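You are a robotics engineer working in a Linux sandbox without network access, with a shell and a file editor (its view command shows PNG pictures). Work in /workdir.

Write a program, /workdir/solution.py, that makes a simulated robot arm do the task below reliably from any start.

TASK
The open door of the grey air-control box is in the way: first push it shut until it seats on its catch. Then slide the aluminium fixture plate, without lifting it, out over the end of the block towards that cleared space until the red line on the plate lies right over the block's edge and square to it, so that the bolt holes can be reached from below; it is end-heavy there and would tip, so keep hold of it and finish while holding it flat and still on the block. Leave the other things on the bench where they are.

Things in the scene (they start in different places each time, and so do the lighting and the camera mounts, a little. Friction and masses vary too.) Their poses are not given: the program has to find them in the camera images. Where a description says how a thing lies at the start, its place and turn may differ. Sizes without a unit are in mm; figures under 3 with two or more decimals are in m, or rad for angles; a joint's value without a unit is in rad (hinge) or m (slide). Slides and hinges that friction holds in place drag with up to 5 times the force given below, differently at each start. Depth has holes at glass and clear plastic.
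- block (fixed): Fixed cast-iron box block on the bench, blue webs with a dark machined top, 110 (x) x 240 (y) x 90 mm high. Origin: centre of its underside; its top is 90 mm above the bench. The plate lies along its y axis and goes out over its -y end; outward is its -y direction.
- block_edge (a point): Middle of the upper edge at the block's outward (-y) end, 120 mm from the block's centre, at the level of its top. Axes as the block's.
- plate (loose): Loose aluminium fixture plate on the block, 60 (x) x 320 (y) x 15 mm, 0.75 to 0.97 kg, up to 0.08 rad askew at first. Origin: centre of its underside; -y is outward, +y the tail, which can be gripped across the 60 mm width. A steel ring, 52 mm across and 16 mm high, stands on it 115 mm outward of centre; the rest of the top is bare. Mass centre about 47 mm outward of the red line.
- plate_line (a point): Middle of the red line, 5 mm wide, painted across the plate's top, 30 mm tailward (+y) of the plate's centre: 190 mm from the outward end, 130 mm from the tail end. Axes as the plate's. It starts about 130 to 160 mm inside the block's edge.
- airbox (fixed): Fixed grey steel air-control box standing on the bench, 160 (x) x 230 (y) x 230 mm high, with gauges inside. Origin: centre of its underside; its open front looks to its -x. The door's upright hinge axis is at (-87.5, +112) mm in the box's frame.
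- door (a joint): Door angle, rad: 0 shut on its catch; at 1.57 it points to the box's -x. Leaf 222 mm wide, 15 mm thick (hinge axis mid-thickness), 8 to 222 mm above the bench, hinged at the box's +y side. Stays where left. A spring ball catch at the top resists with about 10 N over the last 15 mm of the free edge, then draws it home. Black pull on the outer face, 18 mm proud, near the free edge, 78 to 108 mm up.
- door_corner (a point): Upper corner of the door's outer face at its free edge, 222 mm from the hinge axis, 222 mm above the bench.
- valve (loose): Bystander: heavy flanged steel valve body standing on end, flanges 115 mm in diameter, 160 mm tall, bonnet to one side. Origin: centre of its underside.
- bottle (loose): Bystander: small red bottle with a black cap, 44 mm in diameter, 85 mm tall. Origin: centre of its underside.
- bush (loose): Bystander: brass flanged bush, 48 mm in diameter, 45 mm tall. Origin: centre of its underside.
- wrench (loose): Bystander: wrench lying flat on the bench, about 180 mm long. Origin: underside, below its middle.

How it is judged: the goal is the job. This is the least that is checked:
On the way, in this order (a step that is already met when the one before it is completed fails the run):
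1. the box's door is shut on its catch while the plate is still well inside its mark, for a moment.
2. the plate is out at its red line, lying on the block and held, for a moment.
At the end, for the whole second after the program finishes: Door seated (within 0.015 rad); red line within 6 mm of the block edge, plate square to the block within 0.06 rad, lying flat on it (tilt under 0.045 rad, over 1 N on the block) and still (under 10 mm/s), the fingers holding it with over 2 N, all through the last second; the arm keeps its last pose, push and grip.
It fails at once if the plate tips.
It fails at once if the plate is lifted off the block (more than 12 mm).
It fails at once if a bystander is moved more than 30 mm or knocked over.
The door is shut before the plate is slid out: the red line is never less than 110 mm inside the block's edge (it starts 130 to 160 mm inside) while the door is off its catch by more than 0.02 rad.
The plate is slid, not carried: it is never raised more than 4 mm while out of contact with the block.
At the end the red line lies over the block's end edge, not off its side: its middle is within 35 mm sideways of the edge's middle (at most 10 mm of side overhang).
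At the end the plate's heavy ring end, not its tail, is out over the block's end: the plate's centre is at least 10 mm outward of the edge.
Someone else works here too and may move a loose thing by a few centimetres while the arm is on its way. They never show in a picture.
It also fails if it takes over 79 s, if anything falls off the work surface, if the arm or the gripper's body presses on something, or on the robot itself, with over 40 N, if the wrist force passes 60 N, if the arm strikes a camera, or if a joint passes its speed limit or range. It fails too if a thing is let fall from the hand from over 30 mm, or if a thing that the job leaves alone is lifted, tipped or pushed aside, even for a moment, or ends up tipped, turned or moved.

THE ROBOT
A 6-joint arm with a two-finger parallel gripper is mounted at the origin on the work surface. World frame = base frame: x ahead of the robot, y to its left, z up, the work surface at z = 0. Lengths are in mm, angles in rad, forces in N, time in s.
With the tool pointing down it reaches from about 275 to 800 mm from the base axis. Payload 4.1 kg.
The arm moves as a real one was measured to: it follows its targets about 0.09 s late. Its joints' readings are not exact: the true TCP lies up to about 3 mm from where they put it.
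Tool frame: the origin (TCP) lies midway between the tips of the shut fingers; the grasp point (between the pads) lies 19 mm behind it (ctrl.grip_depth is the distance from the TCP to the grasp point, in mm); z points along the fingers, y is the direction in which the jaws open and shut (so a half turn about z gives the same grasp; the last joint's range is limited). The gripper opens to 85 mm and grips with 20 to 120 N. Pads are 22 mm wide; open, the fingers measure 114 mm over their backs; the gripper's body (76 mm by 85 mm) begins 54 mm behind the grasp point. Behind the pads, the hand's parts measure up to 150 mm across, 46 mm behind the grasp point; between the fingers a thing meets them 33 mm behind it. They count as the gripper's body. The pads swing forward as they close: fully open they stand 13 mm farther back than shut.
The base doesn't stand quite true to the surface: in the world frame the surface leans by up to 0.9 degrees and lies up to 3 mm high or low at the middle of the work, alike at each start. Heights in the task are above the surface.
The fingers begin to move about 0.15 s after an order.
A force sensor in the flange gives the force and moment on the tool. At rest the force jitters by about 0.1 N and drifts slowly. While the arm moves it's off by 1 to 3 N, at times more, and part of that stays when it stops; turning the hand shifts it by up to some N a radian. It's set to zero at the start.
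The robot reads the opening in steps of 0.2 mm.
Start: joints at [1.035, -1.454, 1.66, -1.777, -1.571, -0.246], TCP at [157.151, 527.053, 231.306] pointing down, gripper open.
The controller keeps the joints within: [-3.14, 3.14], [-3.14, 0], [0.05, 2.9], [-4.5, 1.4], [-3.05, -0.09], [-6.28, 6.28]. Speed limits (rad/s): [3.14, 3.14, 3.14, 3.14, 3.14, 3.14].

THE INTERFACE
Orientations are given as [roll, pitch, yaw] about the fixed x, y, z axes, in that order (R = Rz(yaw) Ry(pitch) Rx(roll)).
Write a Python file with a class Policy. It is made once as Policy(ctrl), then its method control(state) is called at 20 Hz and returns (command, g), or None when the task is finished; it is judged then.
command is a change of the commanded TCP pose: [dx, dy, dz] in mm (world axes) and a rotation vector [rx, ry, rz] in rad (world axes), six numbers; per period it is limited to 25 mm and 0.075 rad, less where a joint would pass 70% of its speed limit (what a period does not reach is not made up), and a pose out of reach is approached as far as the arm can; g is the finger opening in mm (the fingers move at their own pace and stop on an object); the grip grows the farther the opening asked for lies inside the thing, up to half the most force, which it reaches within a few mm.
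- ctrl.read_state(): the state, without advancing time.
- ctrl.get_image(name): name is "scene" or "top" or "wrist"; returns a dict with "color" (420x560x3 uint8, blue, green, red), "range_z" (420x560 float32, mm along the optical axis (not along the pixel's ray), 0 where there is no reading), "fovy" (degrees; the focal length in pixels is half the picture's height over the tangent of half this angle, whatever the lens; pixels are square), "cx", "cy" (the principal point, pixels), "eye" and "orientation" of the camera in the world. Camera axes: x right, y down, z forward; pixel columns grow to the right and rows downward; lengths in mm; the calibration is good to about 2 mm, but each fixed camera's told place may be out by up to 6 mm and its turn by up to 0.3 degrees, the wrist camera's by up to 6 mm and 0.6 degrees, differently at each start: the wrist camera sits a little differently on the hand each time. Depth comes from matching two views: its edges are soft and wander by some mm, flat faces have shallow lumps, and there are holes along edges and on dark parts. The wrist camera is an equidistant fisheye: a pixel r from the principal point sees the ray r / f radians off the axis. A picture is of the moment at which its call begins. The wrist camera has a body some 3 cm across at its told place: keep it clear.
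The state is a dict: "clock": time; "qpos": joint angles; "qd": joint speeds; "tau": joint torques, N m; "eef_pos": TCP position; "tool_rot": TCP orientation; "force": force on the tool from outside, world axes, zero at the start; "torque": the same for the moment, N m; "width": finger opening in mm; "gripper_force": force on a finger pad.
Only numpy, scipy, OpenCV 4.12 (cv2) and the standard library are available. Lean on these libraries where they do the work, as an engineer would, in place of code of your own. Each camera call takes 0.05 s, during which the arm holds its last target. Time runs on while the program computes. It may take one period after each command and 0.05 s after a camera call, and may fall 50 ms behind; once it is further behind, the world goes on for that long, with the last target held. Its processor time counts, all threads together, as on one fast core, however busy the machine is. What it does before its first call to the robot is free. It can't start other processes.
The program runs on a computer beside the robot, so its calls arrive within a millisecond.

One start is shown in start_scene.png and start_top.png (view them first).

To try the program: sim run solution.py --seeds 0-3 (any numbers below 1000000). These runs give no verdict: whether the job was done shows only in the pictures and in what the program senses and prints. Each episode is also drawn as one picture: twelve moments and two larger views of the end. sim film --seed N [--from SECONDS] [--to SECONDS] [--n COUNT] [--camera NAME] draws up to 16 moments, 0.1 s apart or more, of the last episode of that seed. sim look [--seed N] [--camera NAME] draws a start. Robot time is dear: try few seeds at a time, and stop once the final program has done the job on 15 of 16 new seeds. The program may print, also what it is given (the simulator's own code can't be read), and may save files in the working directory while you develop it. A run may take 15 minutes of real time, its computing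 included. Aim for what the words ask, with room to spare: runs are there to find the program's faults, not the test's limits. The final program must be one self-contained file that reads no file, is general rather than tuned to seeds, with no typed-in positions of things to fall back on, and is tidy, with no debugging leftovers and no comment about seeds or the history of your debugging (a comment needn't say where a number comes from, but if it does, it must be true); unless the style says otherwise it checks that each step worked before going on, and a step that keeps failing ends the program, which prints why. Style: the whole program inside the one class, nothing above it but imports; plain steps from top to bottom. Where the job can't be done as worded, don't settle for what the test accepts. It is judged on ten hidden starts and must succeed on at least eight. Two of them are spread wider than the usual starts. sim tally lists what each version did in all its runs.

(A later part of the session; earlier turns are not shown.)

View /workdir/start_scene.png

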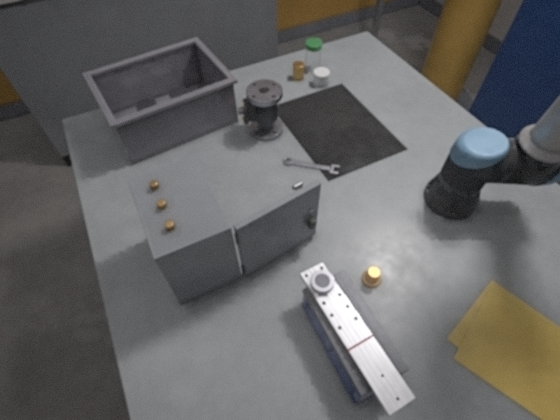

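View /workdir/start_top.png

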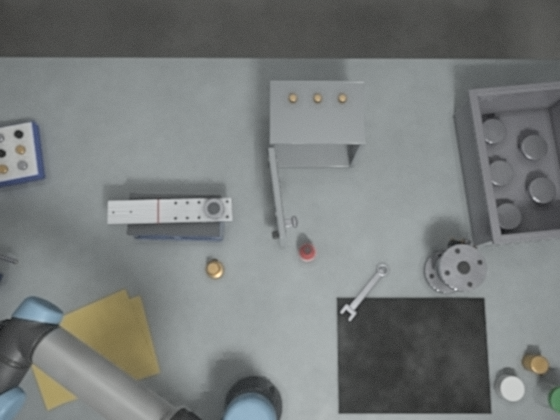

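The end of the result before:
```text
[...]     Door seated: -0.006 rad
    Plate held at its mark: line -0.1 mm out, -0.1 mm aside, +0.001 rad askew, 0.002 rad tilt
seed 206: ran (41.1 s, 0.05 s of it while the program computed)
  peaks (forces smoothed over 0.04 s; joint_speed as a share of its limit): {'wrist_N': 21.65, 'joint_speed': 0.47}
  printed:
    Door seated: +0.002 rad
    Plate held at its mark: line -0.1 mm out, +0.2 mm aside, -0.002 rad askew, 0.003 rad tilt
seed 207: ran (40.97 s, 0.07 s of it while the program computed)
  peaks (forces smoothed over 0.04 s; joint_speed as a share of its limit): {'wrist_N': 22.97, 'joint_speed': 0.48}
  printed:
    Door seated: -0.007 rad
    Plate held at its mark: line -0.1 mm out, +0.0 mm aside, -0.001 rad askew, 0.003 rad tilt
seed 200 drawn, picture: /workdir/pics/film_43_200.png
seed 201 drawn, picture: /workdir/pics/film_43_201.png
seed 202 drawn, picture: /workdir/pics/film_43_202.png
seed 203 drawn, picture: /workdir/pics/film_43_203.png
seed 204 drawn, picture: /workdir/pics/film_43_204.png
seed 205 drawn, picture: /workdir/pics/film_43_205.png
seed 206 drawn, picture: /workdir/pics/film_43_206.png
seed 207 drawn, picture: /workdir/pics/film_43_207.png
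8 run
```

```bash
cd /workdir; sim run solution.py --seeds 208-215
```

View /workdir/pics/film_43_203.png

```text
seed 208: ran (40.66 s, 0.06 s of it while the program computed)
  peaks (forces smoothed over 0.04 s; joint_speed as a share of its limit): {'wrist_N': 25.02, 'joint_speed': 0.5}
  printed:
    Door seated: -0.002 rad
    Plate held at its mark: line -0.1 mm out, +0.1 mm aside, +0.001 rad askew, 0.003 rad tilt
seed 209: ran (40.8 s, 0.05 s of it while the program computed)
  peaks (forces smoothed over 0.04 s; joint_speed as a share of its limit): {'wrist_N': 26.61, 'joint_speed': 0.5}
  printed:
    Door seated: -0.007 rad
    Plate held at its mark: line -0.1 mm out, +0.1 mm aside, -0.002 rad askew, 0.003 rad tilt
seed 210: ran (42.06 s, 0.06 s of it while the program computed)
  peaks (forces smoothed over 0.04 s; joint_speed as a share of its limit): {'wrist_N': 24.15, 'joint_speed': 0.49}
  printed:
    Door seated: -0.003 rad
    Plate held at its mark: line -0.0 mm out, +0.2 mm aside, -0.001 rad askew, 0.002 rad tilt
seed 211: ran (42.92 s, 0.07 s of it while the program computed)
  peaks (forces smoothed over 0.04 s; joint_speed as a share of its limit): {'wrist_N': 23.59, 'joint_speed': 0.49}
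  printed:
    Door seated: +0.000 rad
    Plate held at its mark: line +0.0 mm out, +0.1 mm aside, +0.001 rad askew, 0.003 rad tilt
seed 212: ran (40.16 s, 0.06 s of it while the program computed)
  peaks (forces smoothed over 0.04 s; joint_speed as a share of its limit): {'wrist_N': 22.23, 'joint_speed': 0.47}
  printed:
    Door seated: -0.003 rad
    Plate held at its mark: line -0.1 mm out, +0.2 mm aside, -0.000 rad askew, 0.003 rad tilt
seed 213: ran (41.43 s, 0.07 s of it while the program computed)
  peaks (forces smoothed over 0.04 s; joint_speed as a share of its limit): {'wrist_N': 22.7, 'joint_speed': 0.5}
  printed:
    Door seated: -0.006 rad
    Plate held at its mark: line -0.0 mm out, -0.0 mm aside, -0.002 rad askew, 0.002 rad tilt
seed 214: ran (41.65 s, 0.05 s of it while the program computed)
  peaks (forces smoothed over 0.04 s; joint_speed as a share of its limit): {'wrist_N': 21.17, 'joint_speed': 0.49}
  printed:
    Door seated: +0.002 rad
    Plate held at its mark: line -0.2 mm out, +0.1 mm aside, +0.001 rad askew, 0.003 rad tilt
seed 215: ran (39.61 s, 0.06 s of it while the program computed)
  peaks (forces smoothed over 0.04 s; joint_speed as a share of its limit): {'wrist_N': 24.81, 'joint_speed': 0.48}
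  printed:
    Door seated: -0.004 rad
    Plate held at its mark: line -0.1 mm out, +0.2 mm aside, -0.001 rad askew, 0.002 rad tilt
seed 208 drawn, picture: /workdir/pics/film_51_208.png
seed 209 drawn, picture: /workdir/pics/film_51_209.png
seed 210 drawn, picture: /workdir/pics/film_51_210.png
seed 211 drawn, picture: /workdir/pics/film_51_211.png
seed 212 drawn, picture: /workdir/pics/film_51_212.png
seed 213 drawn, picture: /workdir/pics/film_51_213.png
seed 214 drawn, picture: /workdir/pics/film_51_214.png
seed 215 drawn, picture: /workdir/pics/film_51_215.png
8 run
```

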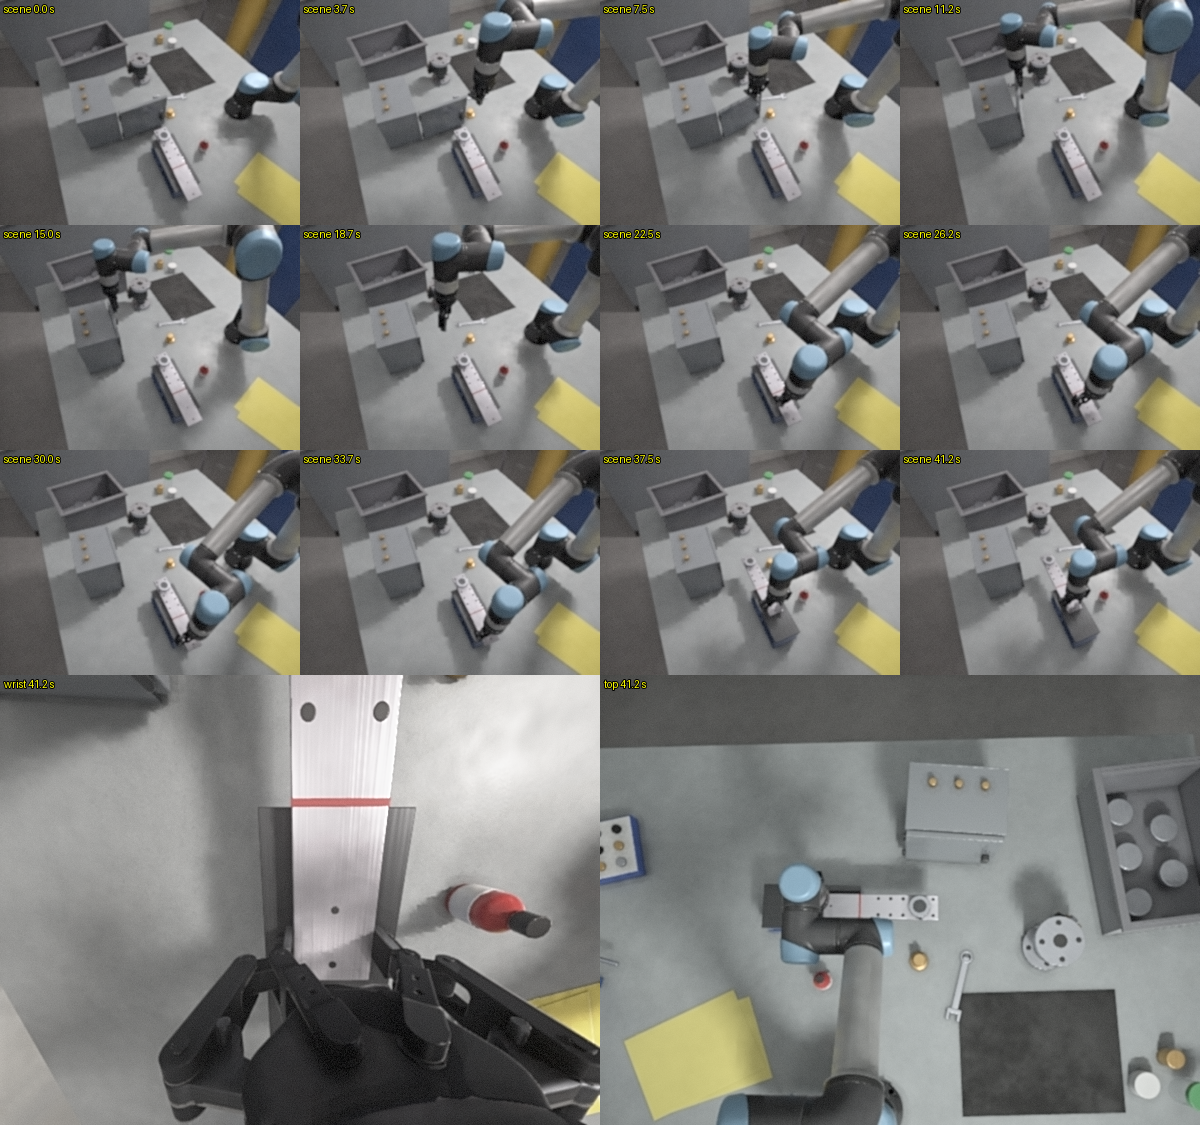

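```bash
cd /workdir; python3 - <<'E'
import cv2,numpy as np,glob
T=[];U=[]
for s in range(200,216):
    im=cv2.imread(glob.glob(f'pics/film_*_{s}.png')[0])
    T.append(np.hstack([im[755:1035,230:450],im[735:1015,740:1120]]))
    U.append(np.hstack([im[20:210,50:260],im[470:660,950:1160]]))
cv2.imwrite('m.png',np.vstack([np.hstack(T[i:i+3]) for i in range(0,15,3)]+[np.hstack([T[15],T[15]*0,T[15]*0])]))
cv2.imwrite('m2.png',np.vstack([np.hstack(U[i:i+4]) for i in range(0,16,4)]))
E
sim tally; sed -n 1,290p solution.py
```

View /workdir/m.png

View /workdir/m2.png

```text
version 1, cap.py: 12 runs, on seeds 0-11; peak wrist force 0 N, highest fall 0 mm, largest shift of a thing to be left alone 0 mm
version 2, explore.py: 4 runs, on seeds 0-3; peak wrist force 38 N, highest fall 0 mm, largest shift of a thing to be left alone 0 mm
version 3, dev.py: 4 runs, on seeds 0-3; peak wrist force 23 N, highest fall 0 mm, largest shift of a thing to be left alone 0 mm
version 4, inj.py: 2 runs, on seeds 4-5; peak wrist force 29 N, highest fall 0 mm, largest shift of a thing to be left alone 0 mm
version 5, inj2.py: 1 runs, on seeds 4; peak wrist force 26 N, highest fall 0 mm, largest shift of a thing to be left alone 0 mm
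version 6, solution.py: 8 runs, on seeds 100-107; peak wrist force 26 N, highest fall 0 mm, largest shift of a thing to be left alone 0 mm
version 7, dev.py: 1 runs, on seeds 106; peak wrist force 25 N, highest fall 0 mm, largest shift of a thing to be left alone 0 mm
version 8, dev.py: 1 runs, on seeds 106; peak wrist force 25 N, highest fall 0 mm, largest shift of a thing to be left alone 0 mm
version 9, noline.py: 1 runs, on seeds 4; peak wrist force 26 N, highest fall 0 mm, largest shift of a thing to be left alone 0 mm
version 10, noline.py: 1 runs, on seeds 4; peak wrist force 26 N, highest fall 0 mm, largest shift of a thing to be left alone 0 mm
version 11, solution.py as it stands: 16 runs, on seeds 200-215; peak wrist force 27 N, highest fall 0 mm, largest shift of a thing to be left alone 0 mm
from types import SimpleNamespace

import cv2
import numpy as np
from scipy.ndimage import gaussian_filter1d, white_tophat
from scipy.optimize import least_squares
from scipy.spatial.transform import Rotation


class Policy:
    """Shuts the box's door, then slides the plate out to its red line and holds it.

    The hand always points down, so its pose is (x, y, z, yaw). A thing's pose is
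    (x, y, heading), and places on it are (ahead, left). The block and the plate head
    outward; the box heads from its front to its back. A plane (a, b, c) is
    z = a x + b y + c. Units: mm, rad, N, s.
    """

    PERIOD = 0.05

    BOX_DEPTH, BOX_WIDTH, BOX_HEIGHT = 160, 230, 230
    HINGE = (-87.5, 112)
    DOOR_WIDTH, DOOR_THICKNESS, DOOR_HEIGHT = 222, 15, 222
    BLOCK_LENGTH, BLOCK_WIDTH, BLOCK_HEIGHT = 240, 110, 90
    PLATE_LENGTH, PLATE_WIDTH, PLATE_THICKNESS = 320, 60, 15
    LINE_TO_RING, LINE_TO_TAIL = 145, 130

    OPEN, PAD_WIDTH = 85, 22
    PAD_SETBACK = 5.5       # fingertips behind the TCP when opened to the plate's width
    TIP_CLEARANCE = 3.5     # fingertips above the block while gripping
    TRAVEL_HEIGHT = 290
    PUSH_HEIGHT, PUSH_RADIUS = 195, 175
    SEATING_FORCE = 20      # well over what the catch resists with
    TOUCH_BEHIND_LINE, GRIP_BEHIND_LINE = 60, 95
    HOLD_DOWN_FORCE = 10    # about twice what balances the overhanging end

    def __init__(self, ctrl):
        self.ctrl = ctrl
        self.state = ctrl.read_state()
        self.target = np.r_[self.state["eef_pos"], self.state["tool_rot"][2]]
        self.opening = self.OPEN
        self.steps = self.job()

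    def control(self, state):
        self.state = state
        try:
            return next(self.steps, None)
        except RuntimeError as reason:
            print(f"Stopped: {reason}")
            return None

    # ---------------------------------------------------------------- the job

    def job(self):
        self.survey()
        yield from self.shut_door()
        yield from self.inspect_block()
        yield from self.feel_plate_height()
        yield from self.grip_plate()
        yield from self.slide_plate()

    def survey(self):
        """Find the bench, the box, its door and, roughly, the block with the fixed cameras."""
        top, scene = self.look("top"), self.look("scene")
        self.bench = self.fit_plane(top.points[::4, ::4], np.zeros(3), (30, 15, 8, 6))
        box = self.find_slab(top, 215, 245, self.BOX_DEPTH, self.BOX_WIDTH, "box")
        block = self.find_slab(top, 72, 130, self.PLATE_LENGTH, self.BLOCK_WIDTH, "block")

        # The box's front is whichever long side has the door leaf standing out from it.
        points = np.vstack([top.points.reshape(-1, 3), scene.points.reshape(-1, 3)])
        points = points[np.abs(self.height(points, self.bench) - 180) < 45, :2]
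        points = points[np.linalg.norm(points - box[:2], axis=1) < 400]
        candidates = []
        for pose in (box, box + [0, 0, np.pi]):
            for angle in np.arange(0.2, 2.4, 0.02):
                ahead, left = self.to_local(self.door_pose(pose, angle), points).T
                on_leaf = (np.abs(ahead + 4) < 9) & (np.abs(left + 140) < 80)
                candidates.append((on_leaf.sum(), angle, pose))
        support, self.door_angle, self.box = max(candidates, key=lambda c: c[0])
        if support < 100:
            raise RuntimeError("the open door was not found")

        # Outward is the end of the block that faces the door.
        if self.to_local(block, self.box[:2])[0] < 0:
            block[2] += np.pi
        self.block = block

    def shut_door(self):
        """Swing the door shut with the side of the closed fingers, and see that it is seated."""
        self.opening = 0
        yield from self.move([*self.target[:2], self.TRAVEL_HEIGHT + 10, self.target[3]], settle=0)
        for _ in range(3):
            angle = self.door_angle
            yield from self.move(self.at_door(angle, 35, self.TRAVEL_HEIGHT), settle=0)
            yield from self.move(self.at_door(angle, 35, self.PUSH_HEIGHT), speed=150, guard=15)
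            yield from self.move(self.at_door(angle, 0, self.PUSH_HEIGHT), speed=60, guard=25)

            # Swing briskly to just short of the catch.
            while angle > 0.22:
                angle -= 0.35 * self.PERIOD
                before = self.state["force"]
                yield self.step(self.at_door(angle, 0, self.PUSH_HEIGHT))
                if np.linalg.norm(self.state["force"] - before) > 15:
                    raise RuntimeError("something blocks the door")

            # Creep through the catch until the door meets the box.
            yield from self.wait(0.3)
            free = self.state["force"]
            while angle > -0.15 and np.linalg.norm(self.state["force"] - free) < self.SEATING_FORCE:
                angle -= 0.04 * self.PERIOD
                yield self.step(self.at_door(angle, 0, self.PUSH_HEIGHT))

            yield from self.move(self.at_door(angle, 35, self.PUSH_HEIGHT), speed=100, settle=0)
            yield from self.move(self.at_door(0, 55, self.TRAVEL_HEIGHT, self.DOOR_WIDTH / 2))
            self.door_angle = self.measure_door(self.look("wrist"))
            if self.door_angle < 0.01:
                print(f"Door seated: {self.door_angle:+.3f} rad")
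                return
        raise RuntimeError(f"the door will not seat: still open by {self.door_angle:.3f} rad")

    def inspect_block(self):
        """Measure the block and the plate from above with the wrist camera."""
        self.opening = self.OPEN
        yield from self.move(self.above(self.block, 0, self.TRAVEL_HEIGHT))
        view = self.look("wrist")

        # The plate is the highest broad face over the block.
        heights = self.height(self.points_on(view, self.block, (-100, 60), 50), self.bench)
        height = np.percentile(heights[heights < self.BLOCK_HEIGHT + 50], 75)
        self.plate_top = self.bench + [0, 0, height]
        plate = self.find_slab(view, height - 7, height + 25, self.PLATE_LENGTH, self.PLATE_WIDTH, "plate")
        if np.cos(plate[2] - self.block[2]) < 0:
            plate[2] += np.pi
        plate[:2] = self.to_world(plate, (self.LINE_TO_TAIL - self.PLATE_LENGTH / 2, 0))
        self.line, self.plate_top = self.measure_plate(view, plate)

        ring = self.to_local(self.line, view.points[..., :2]) - [self.LINE_TO_RING, 0]
        raised = self.height(view.points, self.plate_top) > 8
        if np.sum(raised & (np.linalg.norm(ring, axis=-1) < 30)) < 200:
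            raise RuntimeError("the plate's ring end does not point outward")

        # The block's top shows as long strips beside the plate.
        places = self.to_local(self.block, view.points[..., :2])
        strips = np.abs(self.height(view.points, self.plate_top) + self.PLATE_THICKNESS) < 4
        strips &= np.all(np.abs(places) < [self.BLOCK_LENGTH / 2 + 70, self.BLOCK_WIDTH / 2 + 30], axis=-1)
        patches = cv2.morphologyEx(strips.astype(np.uint8), cv2.MORPH_CLOSE, np.ones((3, 3)))
        patches = cv2.morphologyEx(patches, cv2.MORPH_OPEN, np.ones((5, 5)))
        _, labels, stats, _ = cv2.connectedComponentsWithStats(patches)
        strips &= (labels > 0) & (stats[labels, cv2.CC_STAT_AREA] > 1000)
        if not strips.any():
            raise RuntimeError("the block's top was not found")
        middle = np.percentile(places[strips, 0], [3, 97]).mean()
        self.block[:2] = self.to_world(self.block, (middle, 0))
        self.block, _ = self.measure_block(view)

    def feel_plate_height(self):
        """Touch the plate where the block backs it: the grip needs a truer height than the camera's."""
        for _ in range(3):
            yield from self.hover_over_plate(self.TOUCH_BEHIND_LINE)
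            self.opening = 0
            yield from self.wait(1.0)
            x, y, _, yaw = hover = self.target
            seen = self.level(self.plate_top, (x, y))
            yield from self.move([x, y, seen + 10, yaw], speed=80, guard=15)
            free = self.state["force"][2]
            while self.state["force"][2] - free < 3 and self.target[2] > seen - 11:
                yield self.step(self.target - [0, 0, 6 * self.PERIOD, 0])
            touched = self.state["force"][2] - free >= 3
            self.felt_top = self.plate_top + [0, 0, self.state["eef_pos"][2] - seen]
            yield from self.move(hover, speed=100, settle=0)
            self.opening = self.OPEN
            yield from self.wait(1.0)
            if touched and self.sight_plate() and self.hand_is_over(self.TOUCH_BEHIND_LINE, 10):
                return
        raise RuntimeError("the fingers did not meet the plate's top")

    def grip_plate(self):
        """Straddle the tail, see that the plate is still between the fingers, and grip it."""
        depth = self.PLATE_THICKNESS - self.TIP_CLEARANCE + self.PAD_SETBACK
        for _ in range(3):
            yield from self.hover_over_plate(self.GRIP_BEHIND_LINE)
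            x, y, _, yaw = hover = self.target
            grip = [x, y, self.level(self.felt_top, (x, y)) - depth, yaw]
            lowered = yield from self.try_move(grip, speed=25, guard=6)
            if lowered and self.sight_plate() and self.hand_is_over(self.GRIP_BEHIND_LINE, 6):
                self.unloaded = self.state["force"]
                # Close gradually, so that the plate centres itself between the pads without a knock.
                for opening in np.arange(78, self.PLATE_WIDTH - 12, -1.5):
                    self.opening = opening
                    yield self.step(self.target)
                yield from self.wait(0.5)
                if self.holding():
                    return
                self.opening = self.OPEN
                yield from self.wait(0.8)
            yield from self.move(hover, speed=100, settle=0)
        raise RuntimeError("the plate could not be gripped")

    def slide_plate(self):
        """Slide the plate out in stages, measuring the line against the edge after each."""
        for _ in range(8):
            view = self.look("wrist")
            self.line, plate_top = self.measure_plate(view, self.line)
            edge = self.block_edge()
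            if self.to_local(edge, self.line[:2])[0] > -30:
                self.block, block_top = self.measure_block(view)
                edge = self.block_edge()
                ahead, left = self.to_local(edge, self.line[:2])
                askew = self.wrap(self.line[2] - edge[2])
                tilt = np.linalg.norm(plate_top[:2] - block_top[:2])
                if abs(ahead) < 1.5 and abs(left) < 4 and abs(askew) < 0.012 and tilt < 0.025:
                    print(f"Plate held at its mark: line {ahead:+.1f} mm out, {left:+.1f} mm aside, "
                          f"{askew:+.3f} rad askew, {tilt:.3f} rad tilt")
                    return
                goal = edge
            else:
                goal = np.r_[self.to_world(edge, (-12, 0)), edge[2]]
            yield from self.drag(goal)
        raise RuntimeError("the plate will not settle flat at its mark")

    def hover_over_plate(self, behind):
        """Come to rest, fingers open, above a place behind the red line; follow a moved plate."""
        self.opening = self.OPEN
        for _ in range(5):
            place = self.above(self.line, -behind, self.BLOCK_HEIGHT + self.PLATE_THICKNESS + 35)
            yield from self.move(place, speed=200, settle=0.5, guard=20)
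            if not self.sight_plate():
                yield from self.inspect_block()
            elif self.hand_is_over(behind, 2.5):
                return
        raise RuntimeError("the plate does not stay in one place")

    def sight_plate(self):
        """Measure the plate afresh from close by; False if it has moved too far for that."""
        try:
            self.line, self.plate_top = self.measure_plate(self.look("wrist"), self.line)
        except RuntimeError:
            return False
        return True

    def hand_is_over(self, behind, tolerance):
        off = self.to_local(self.line, self.target[:2]) + [behind, 0]
        return np.linalg.norm(off) < tolerance and abs(self.wrap(self.line[2] - self.target[3])) < 0.03

    def drag(self, goal):
        """Bring the held plate's line to the goal, bearing down so that the plate stays flat."""
        hand = self.to_world(goal, self.to_local(self.line, self.target[:2]))
        shift = hand - self.target[:2]
        end = self.target + [*shift, shift @ self.felt_top[:2], self.wrap(goal[2] - self.line[2])]
        trim = 0.0
        for pose in self.path(end, speed=45, turn_rate=0.15, settle=0.8):
            load = self.state["force"] - self.unloaded
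            if np.linalg.norm(load) > 40:
                raise RuntimeError("the plate jams")
            if not self.holding():
                raise RuntimeError("the grip on the plate was lost")
            # Bear down only as the hand comes in over the block, or the ring end would rise.
            inside = self.to_local(self.block, pose[:2])[0] + self.BLOCK_LENGTH / 2
            wanted = np.interp(inside, [0, 40], [2, self.HOLD_DOWN_FORCE])
            trim += np.clip(0.006 * (load[2] - wanted), -0.1, 0.1)
            yield self.step(pose + [0, 0, trim, 0])
        yield from self.wait(0.2)
        self.line = goal

    def holding(self):
        return abs(self.state["width"] - self.PLATE_WIDTH) < 5 and self.state["gripper_force"] > 10

    # ---------------------------------------------------------------- motion

    def step(self, pose):
        """The command that takes the hand's target to the pose in one period."""
        change = pose - self.target
        self.target = self.target + change
        return [*change[:3], 0, 0, change[3]], float(self.opening)

    def wait(self, seconds):
        for _ in range(round(seconds / self.PERIOD)):
            yield self.step(self.target)

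    def path(self, end, speed, turn_rate, settle):
        """Poses along a straight line with a smooth start and stop, then a rest at its end."""
        change = np.asarray(end, float) - self.target
        seconds = max(1.5 * np.linalg.norm(change[:3]) / speed, 1.5 * abs(change[3]) / turn_rate, 0.4)
        share = np.minimum(np.arange(self.PERIOD, seconds + settle + self.PERIOD, self.PERIOD) / seconds, 1)
        return self.target + np.outer(share ** 2 * (3 - 2 * share), change)

    def try_move(self, end, speed=300, settle=0.3, guard=None):
        """Move; give up and return False if the force changes by more than the guard."""
        free = self.state["force"]
        for pose in self.path(end, speed, 1.1, settle):
```

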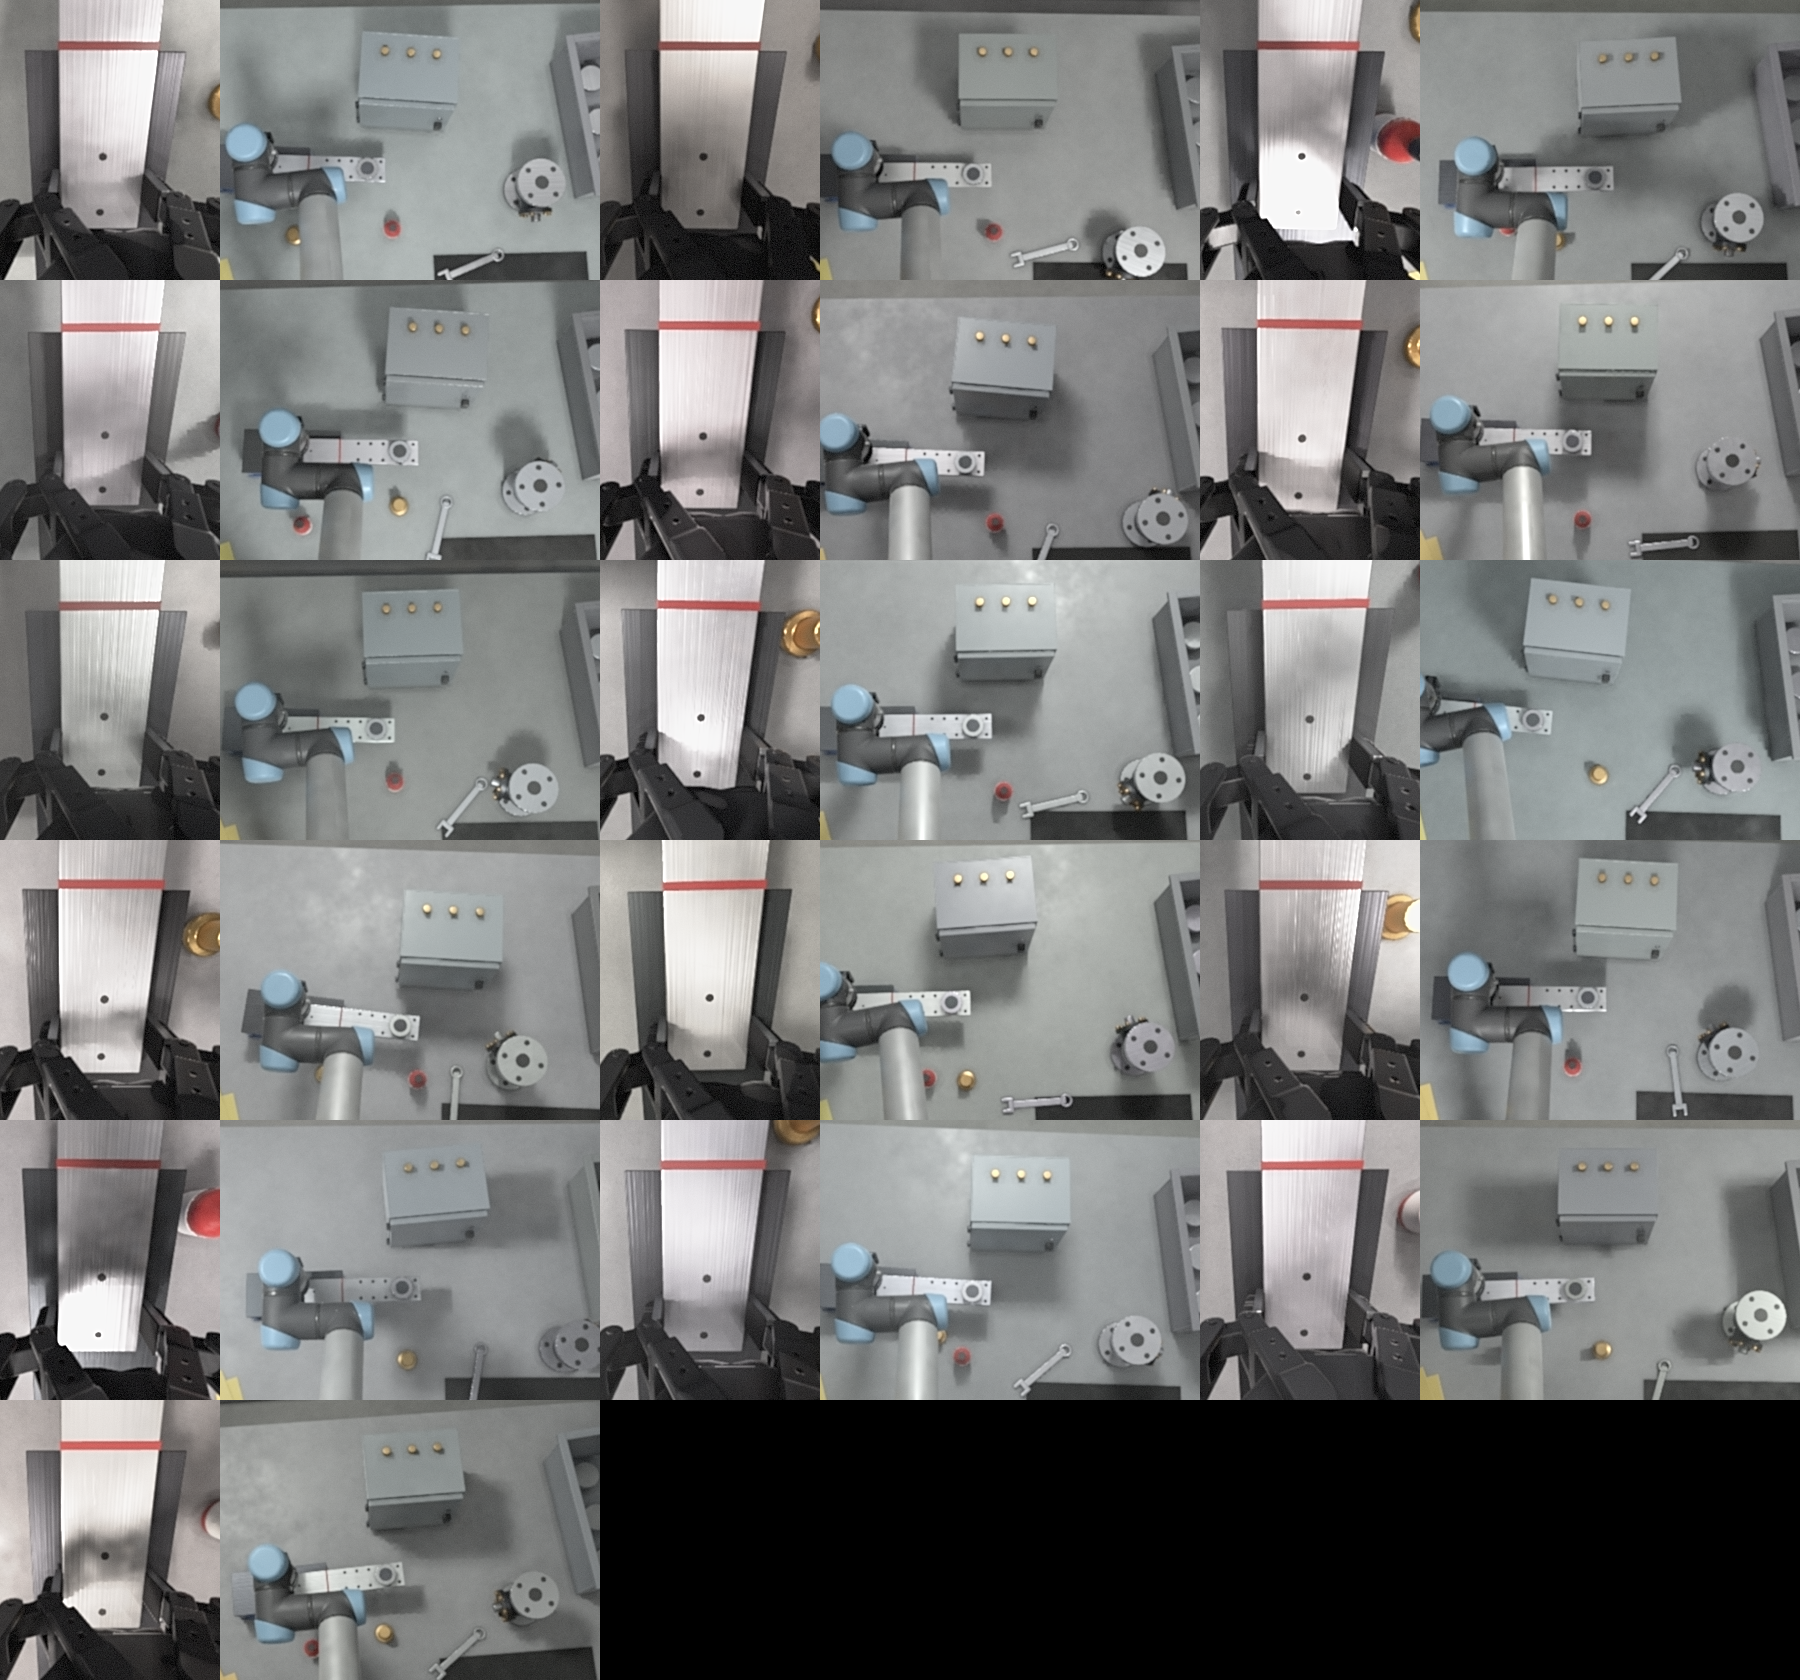

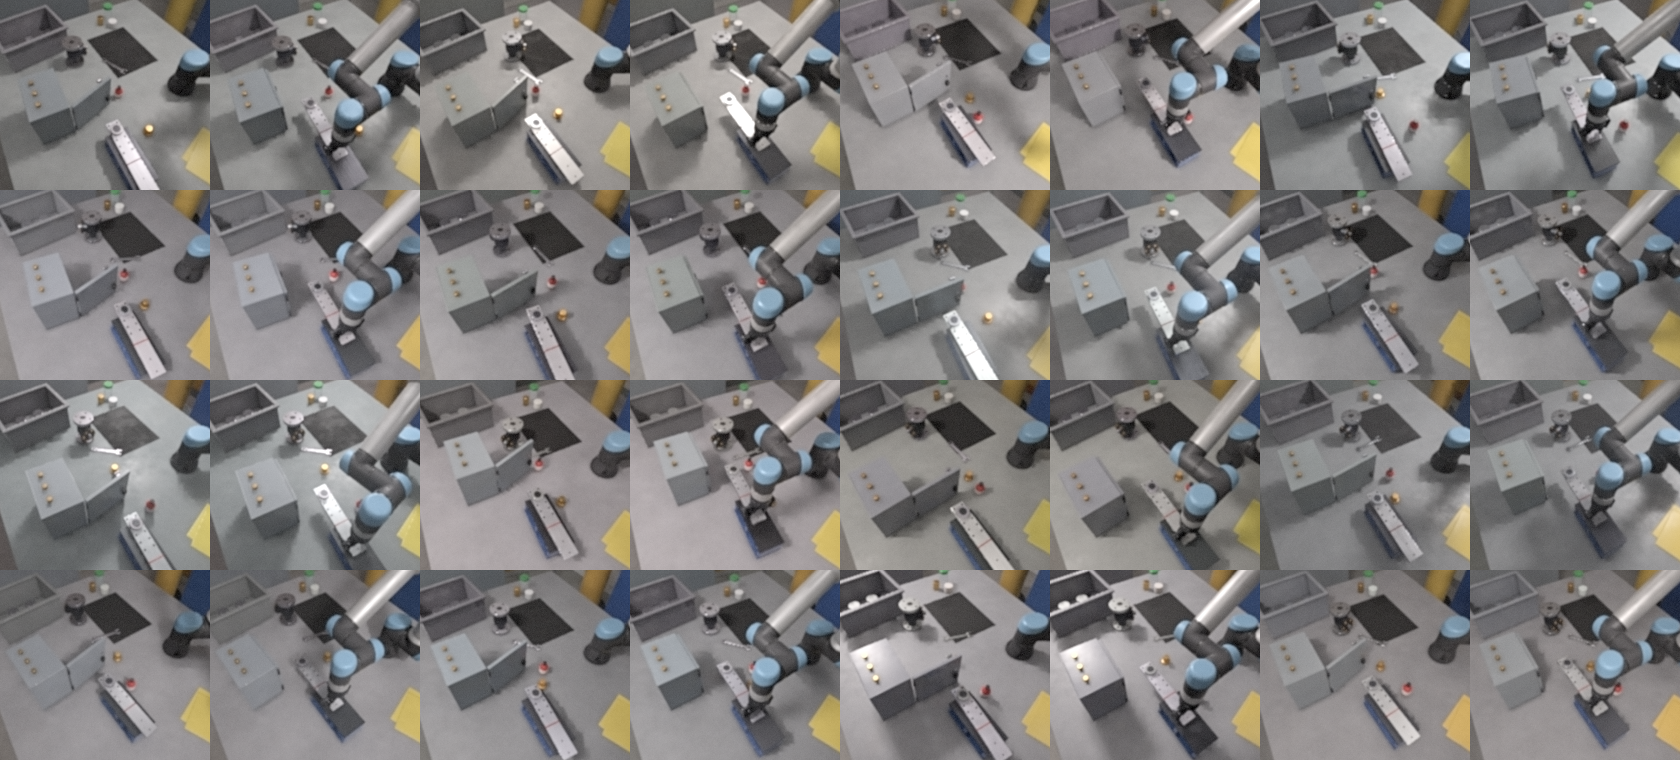

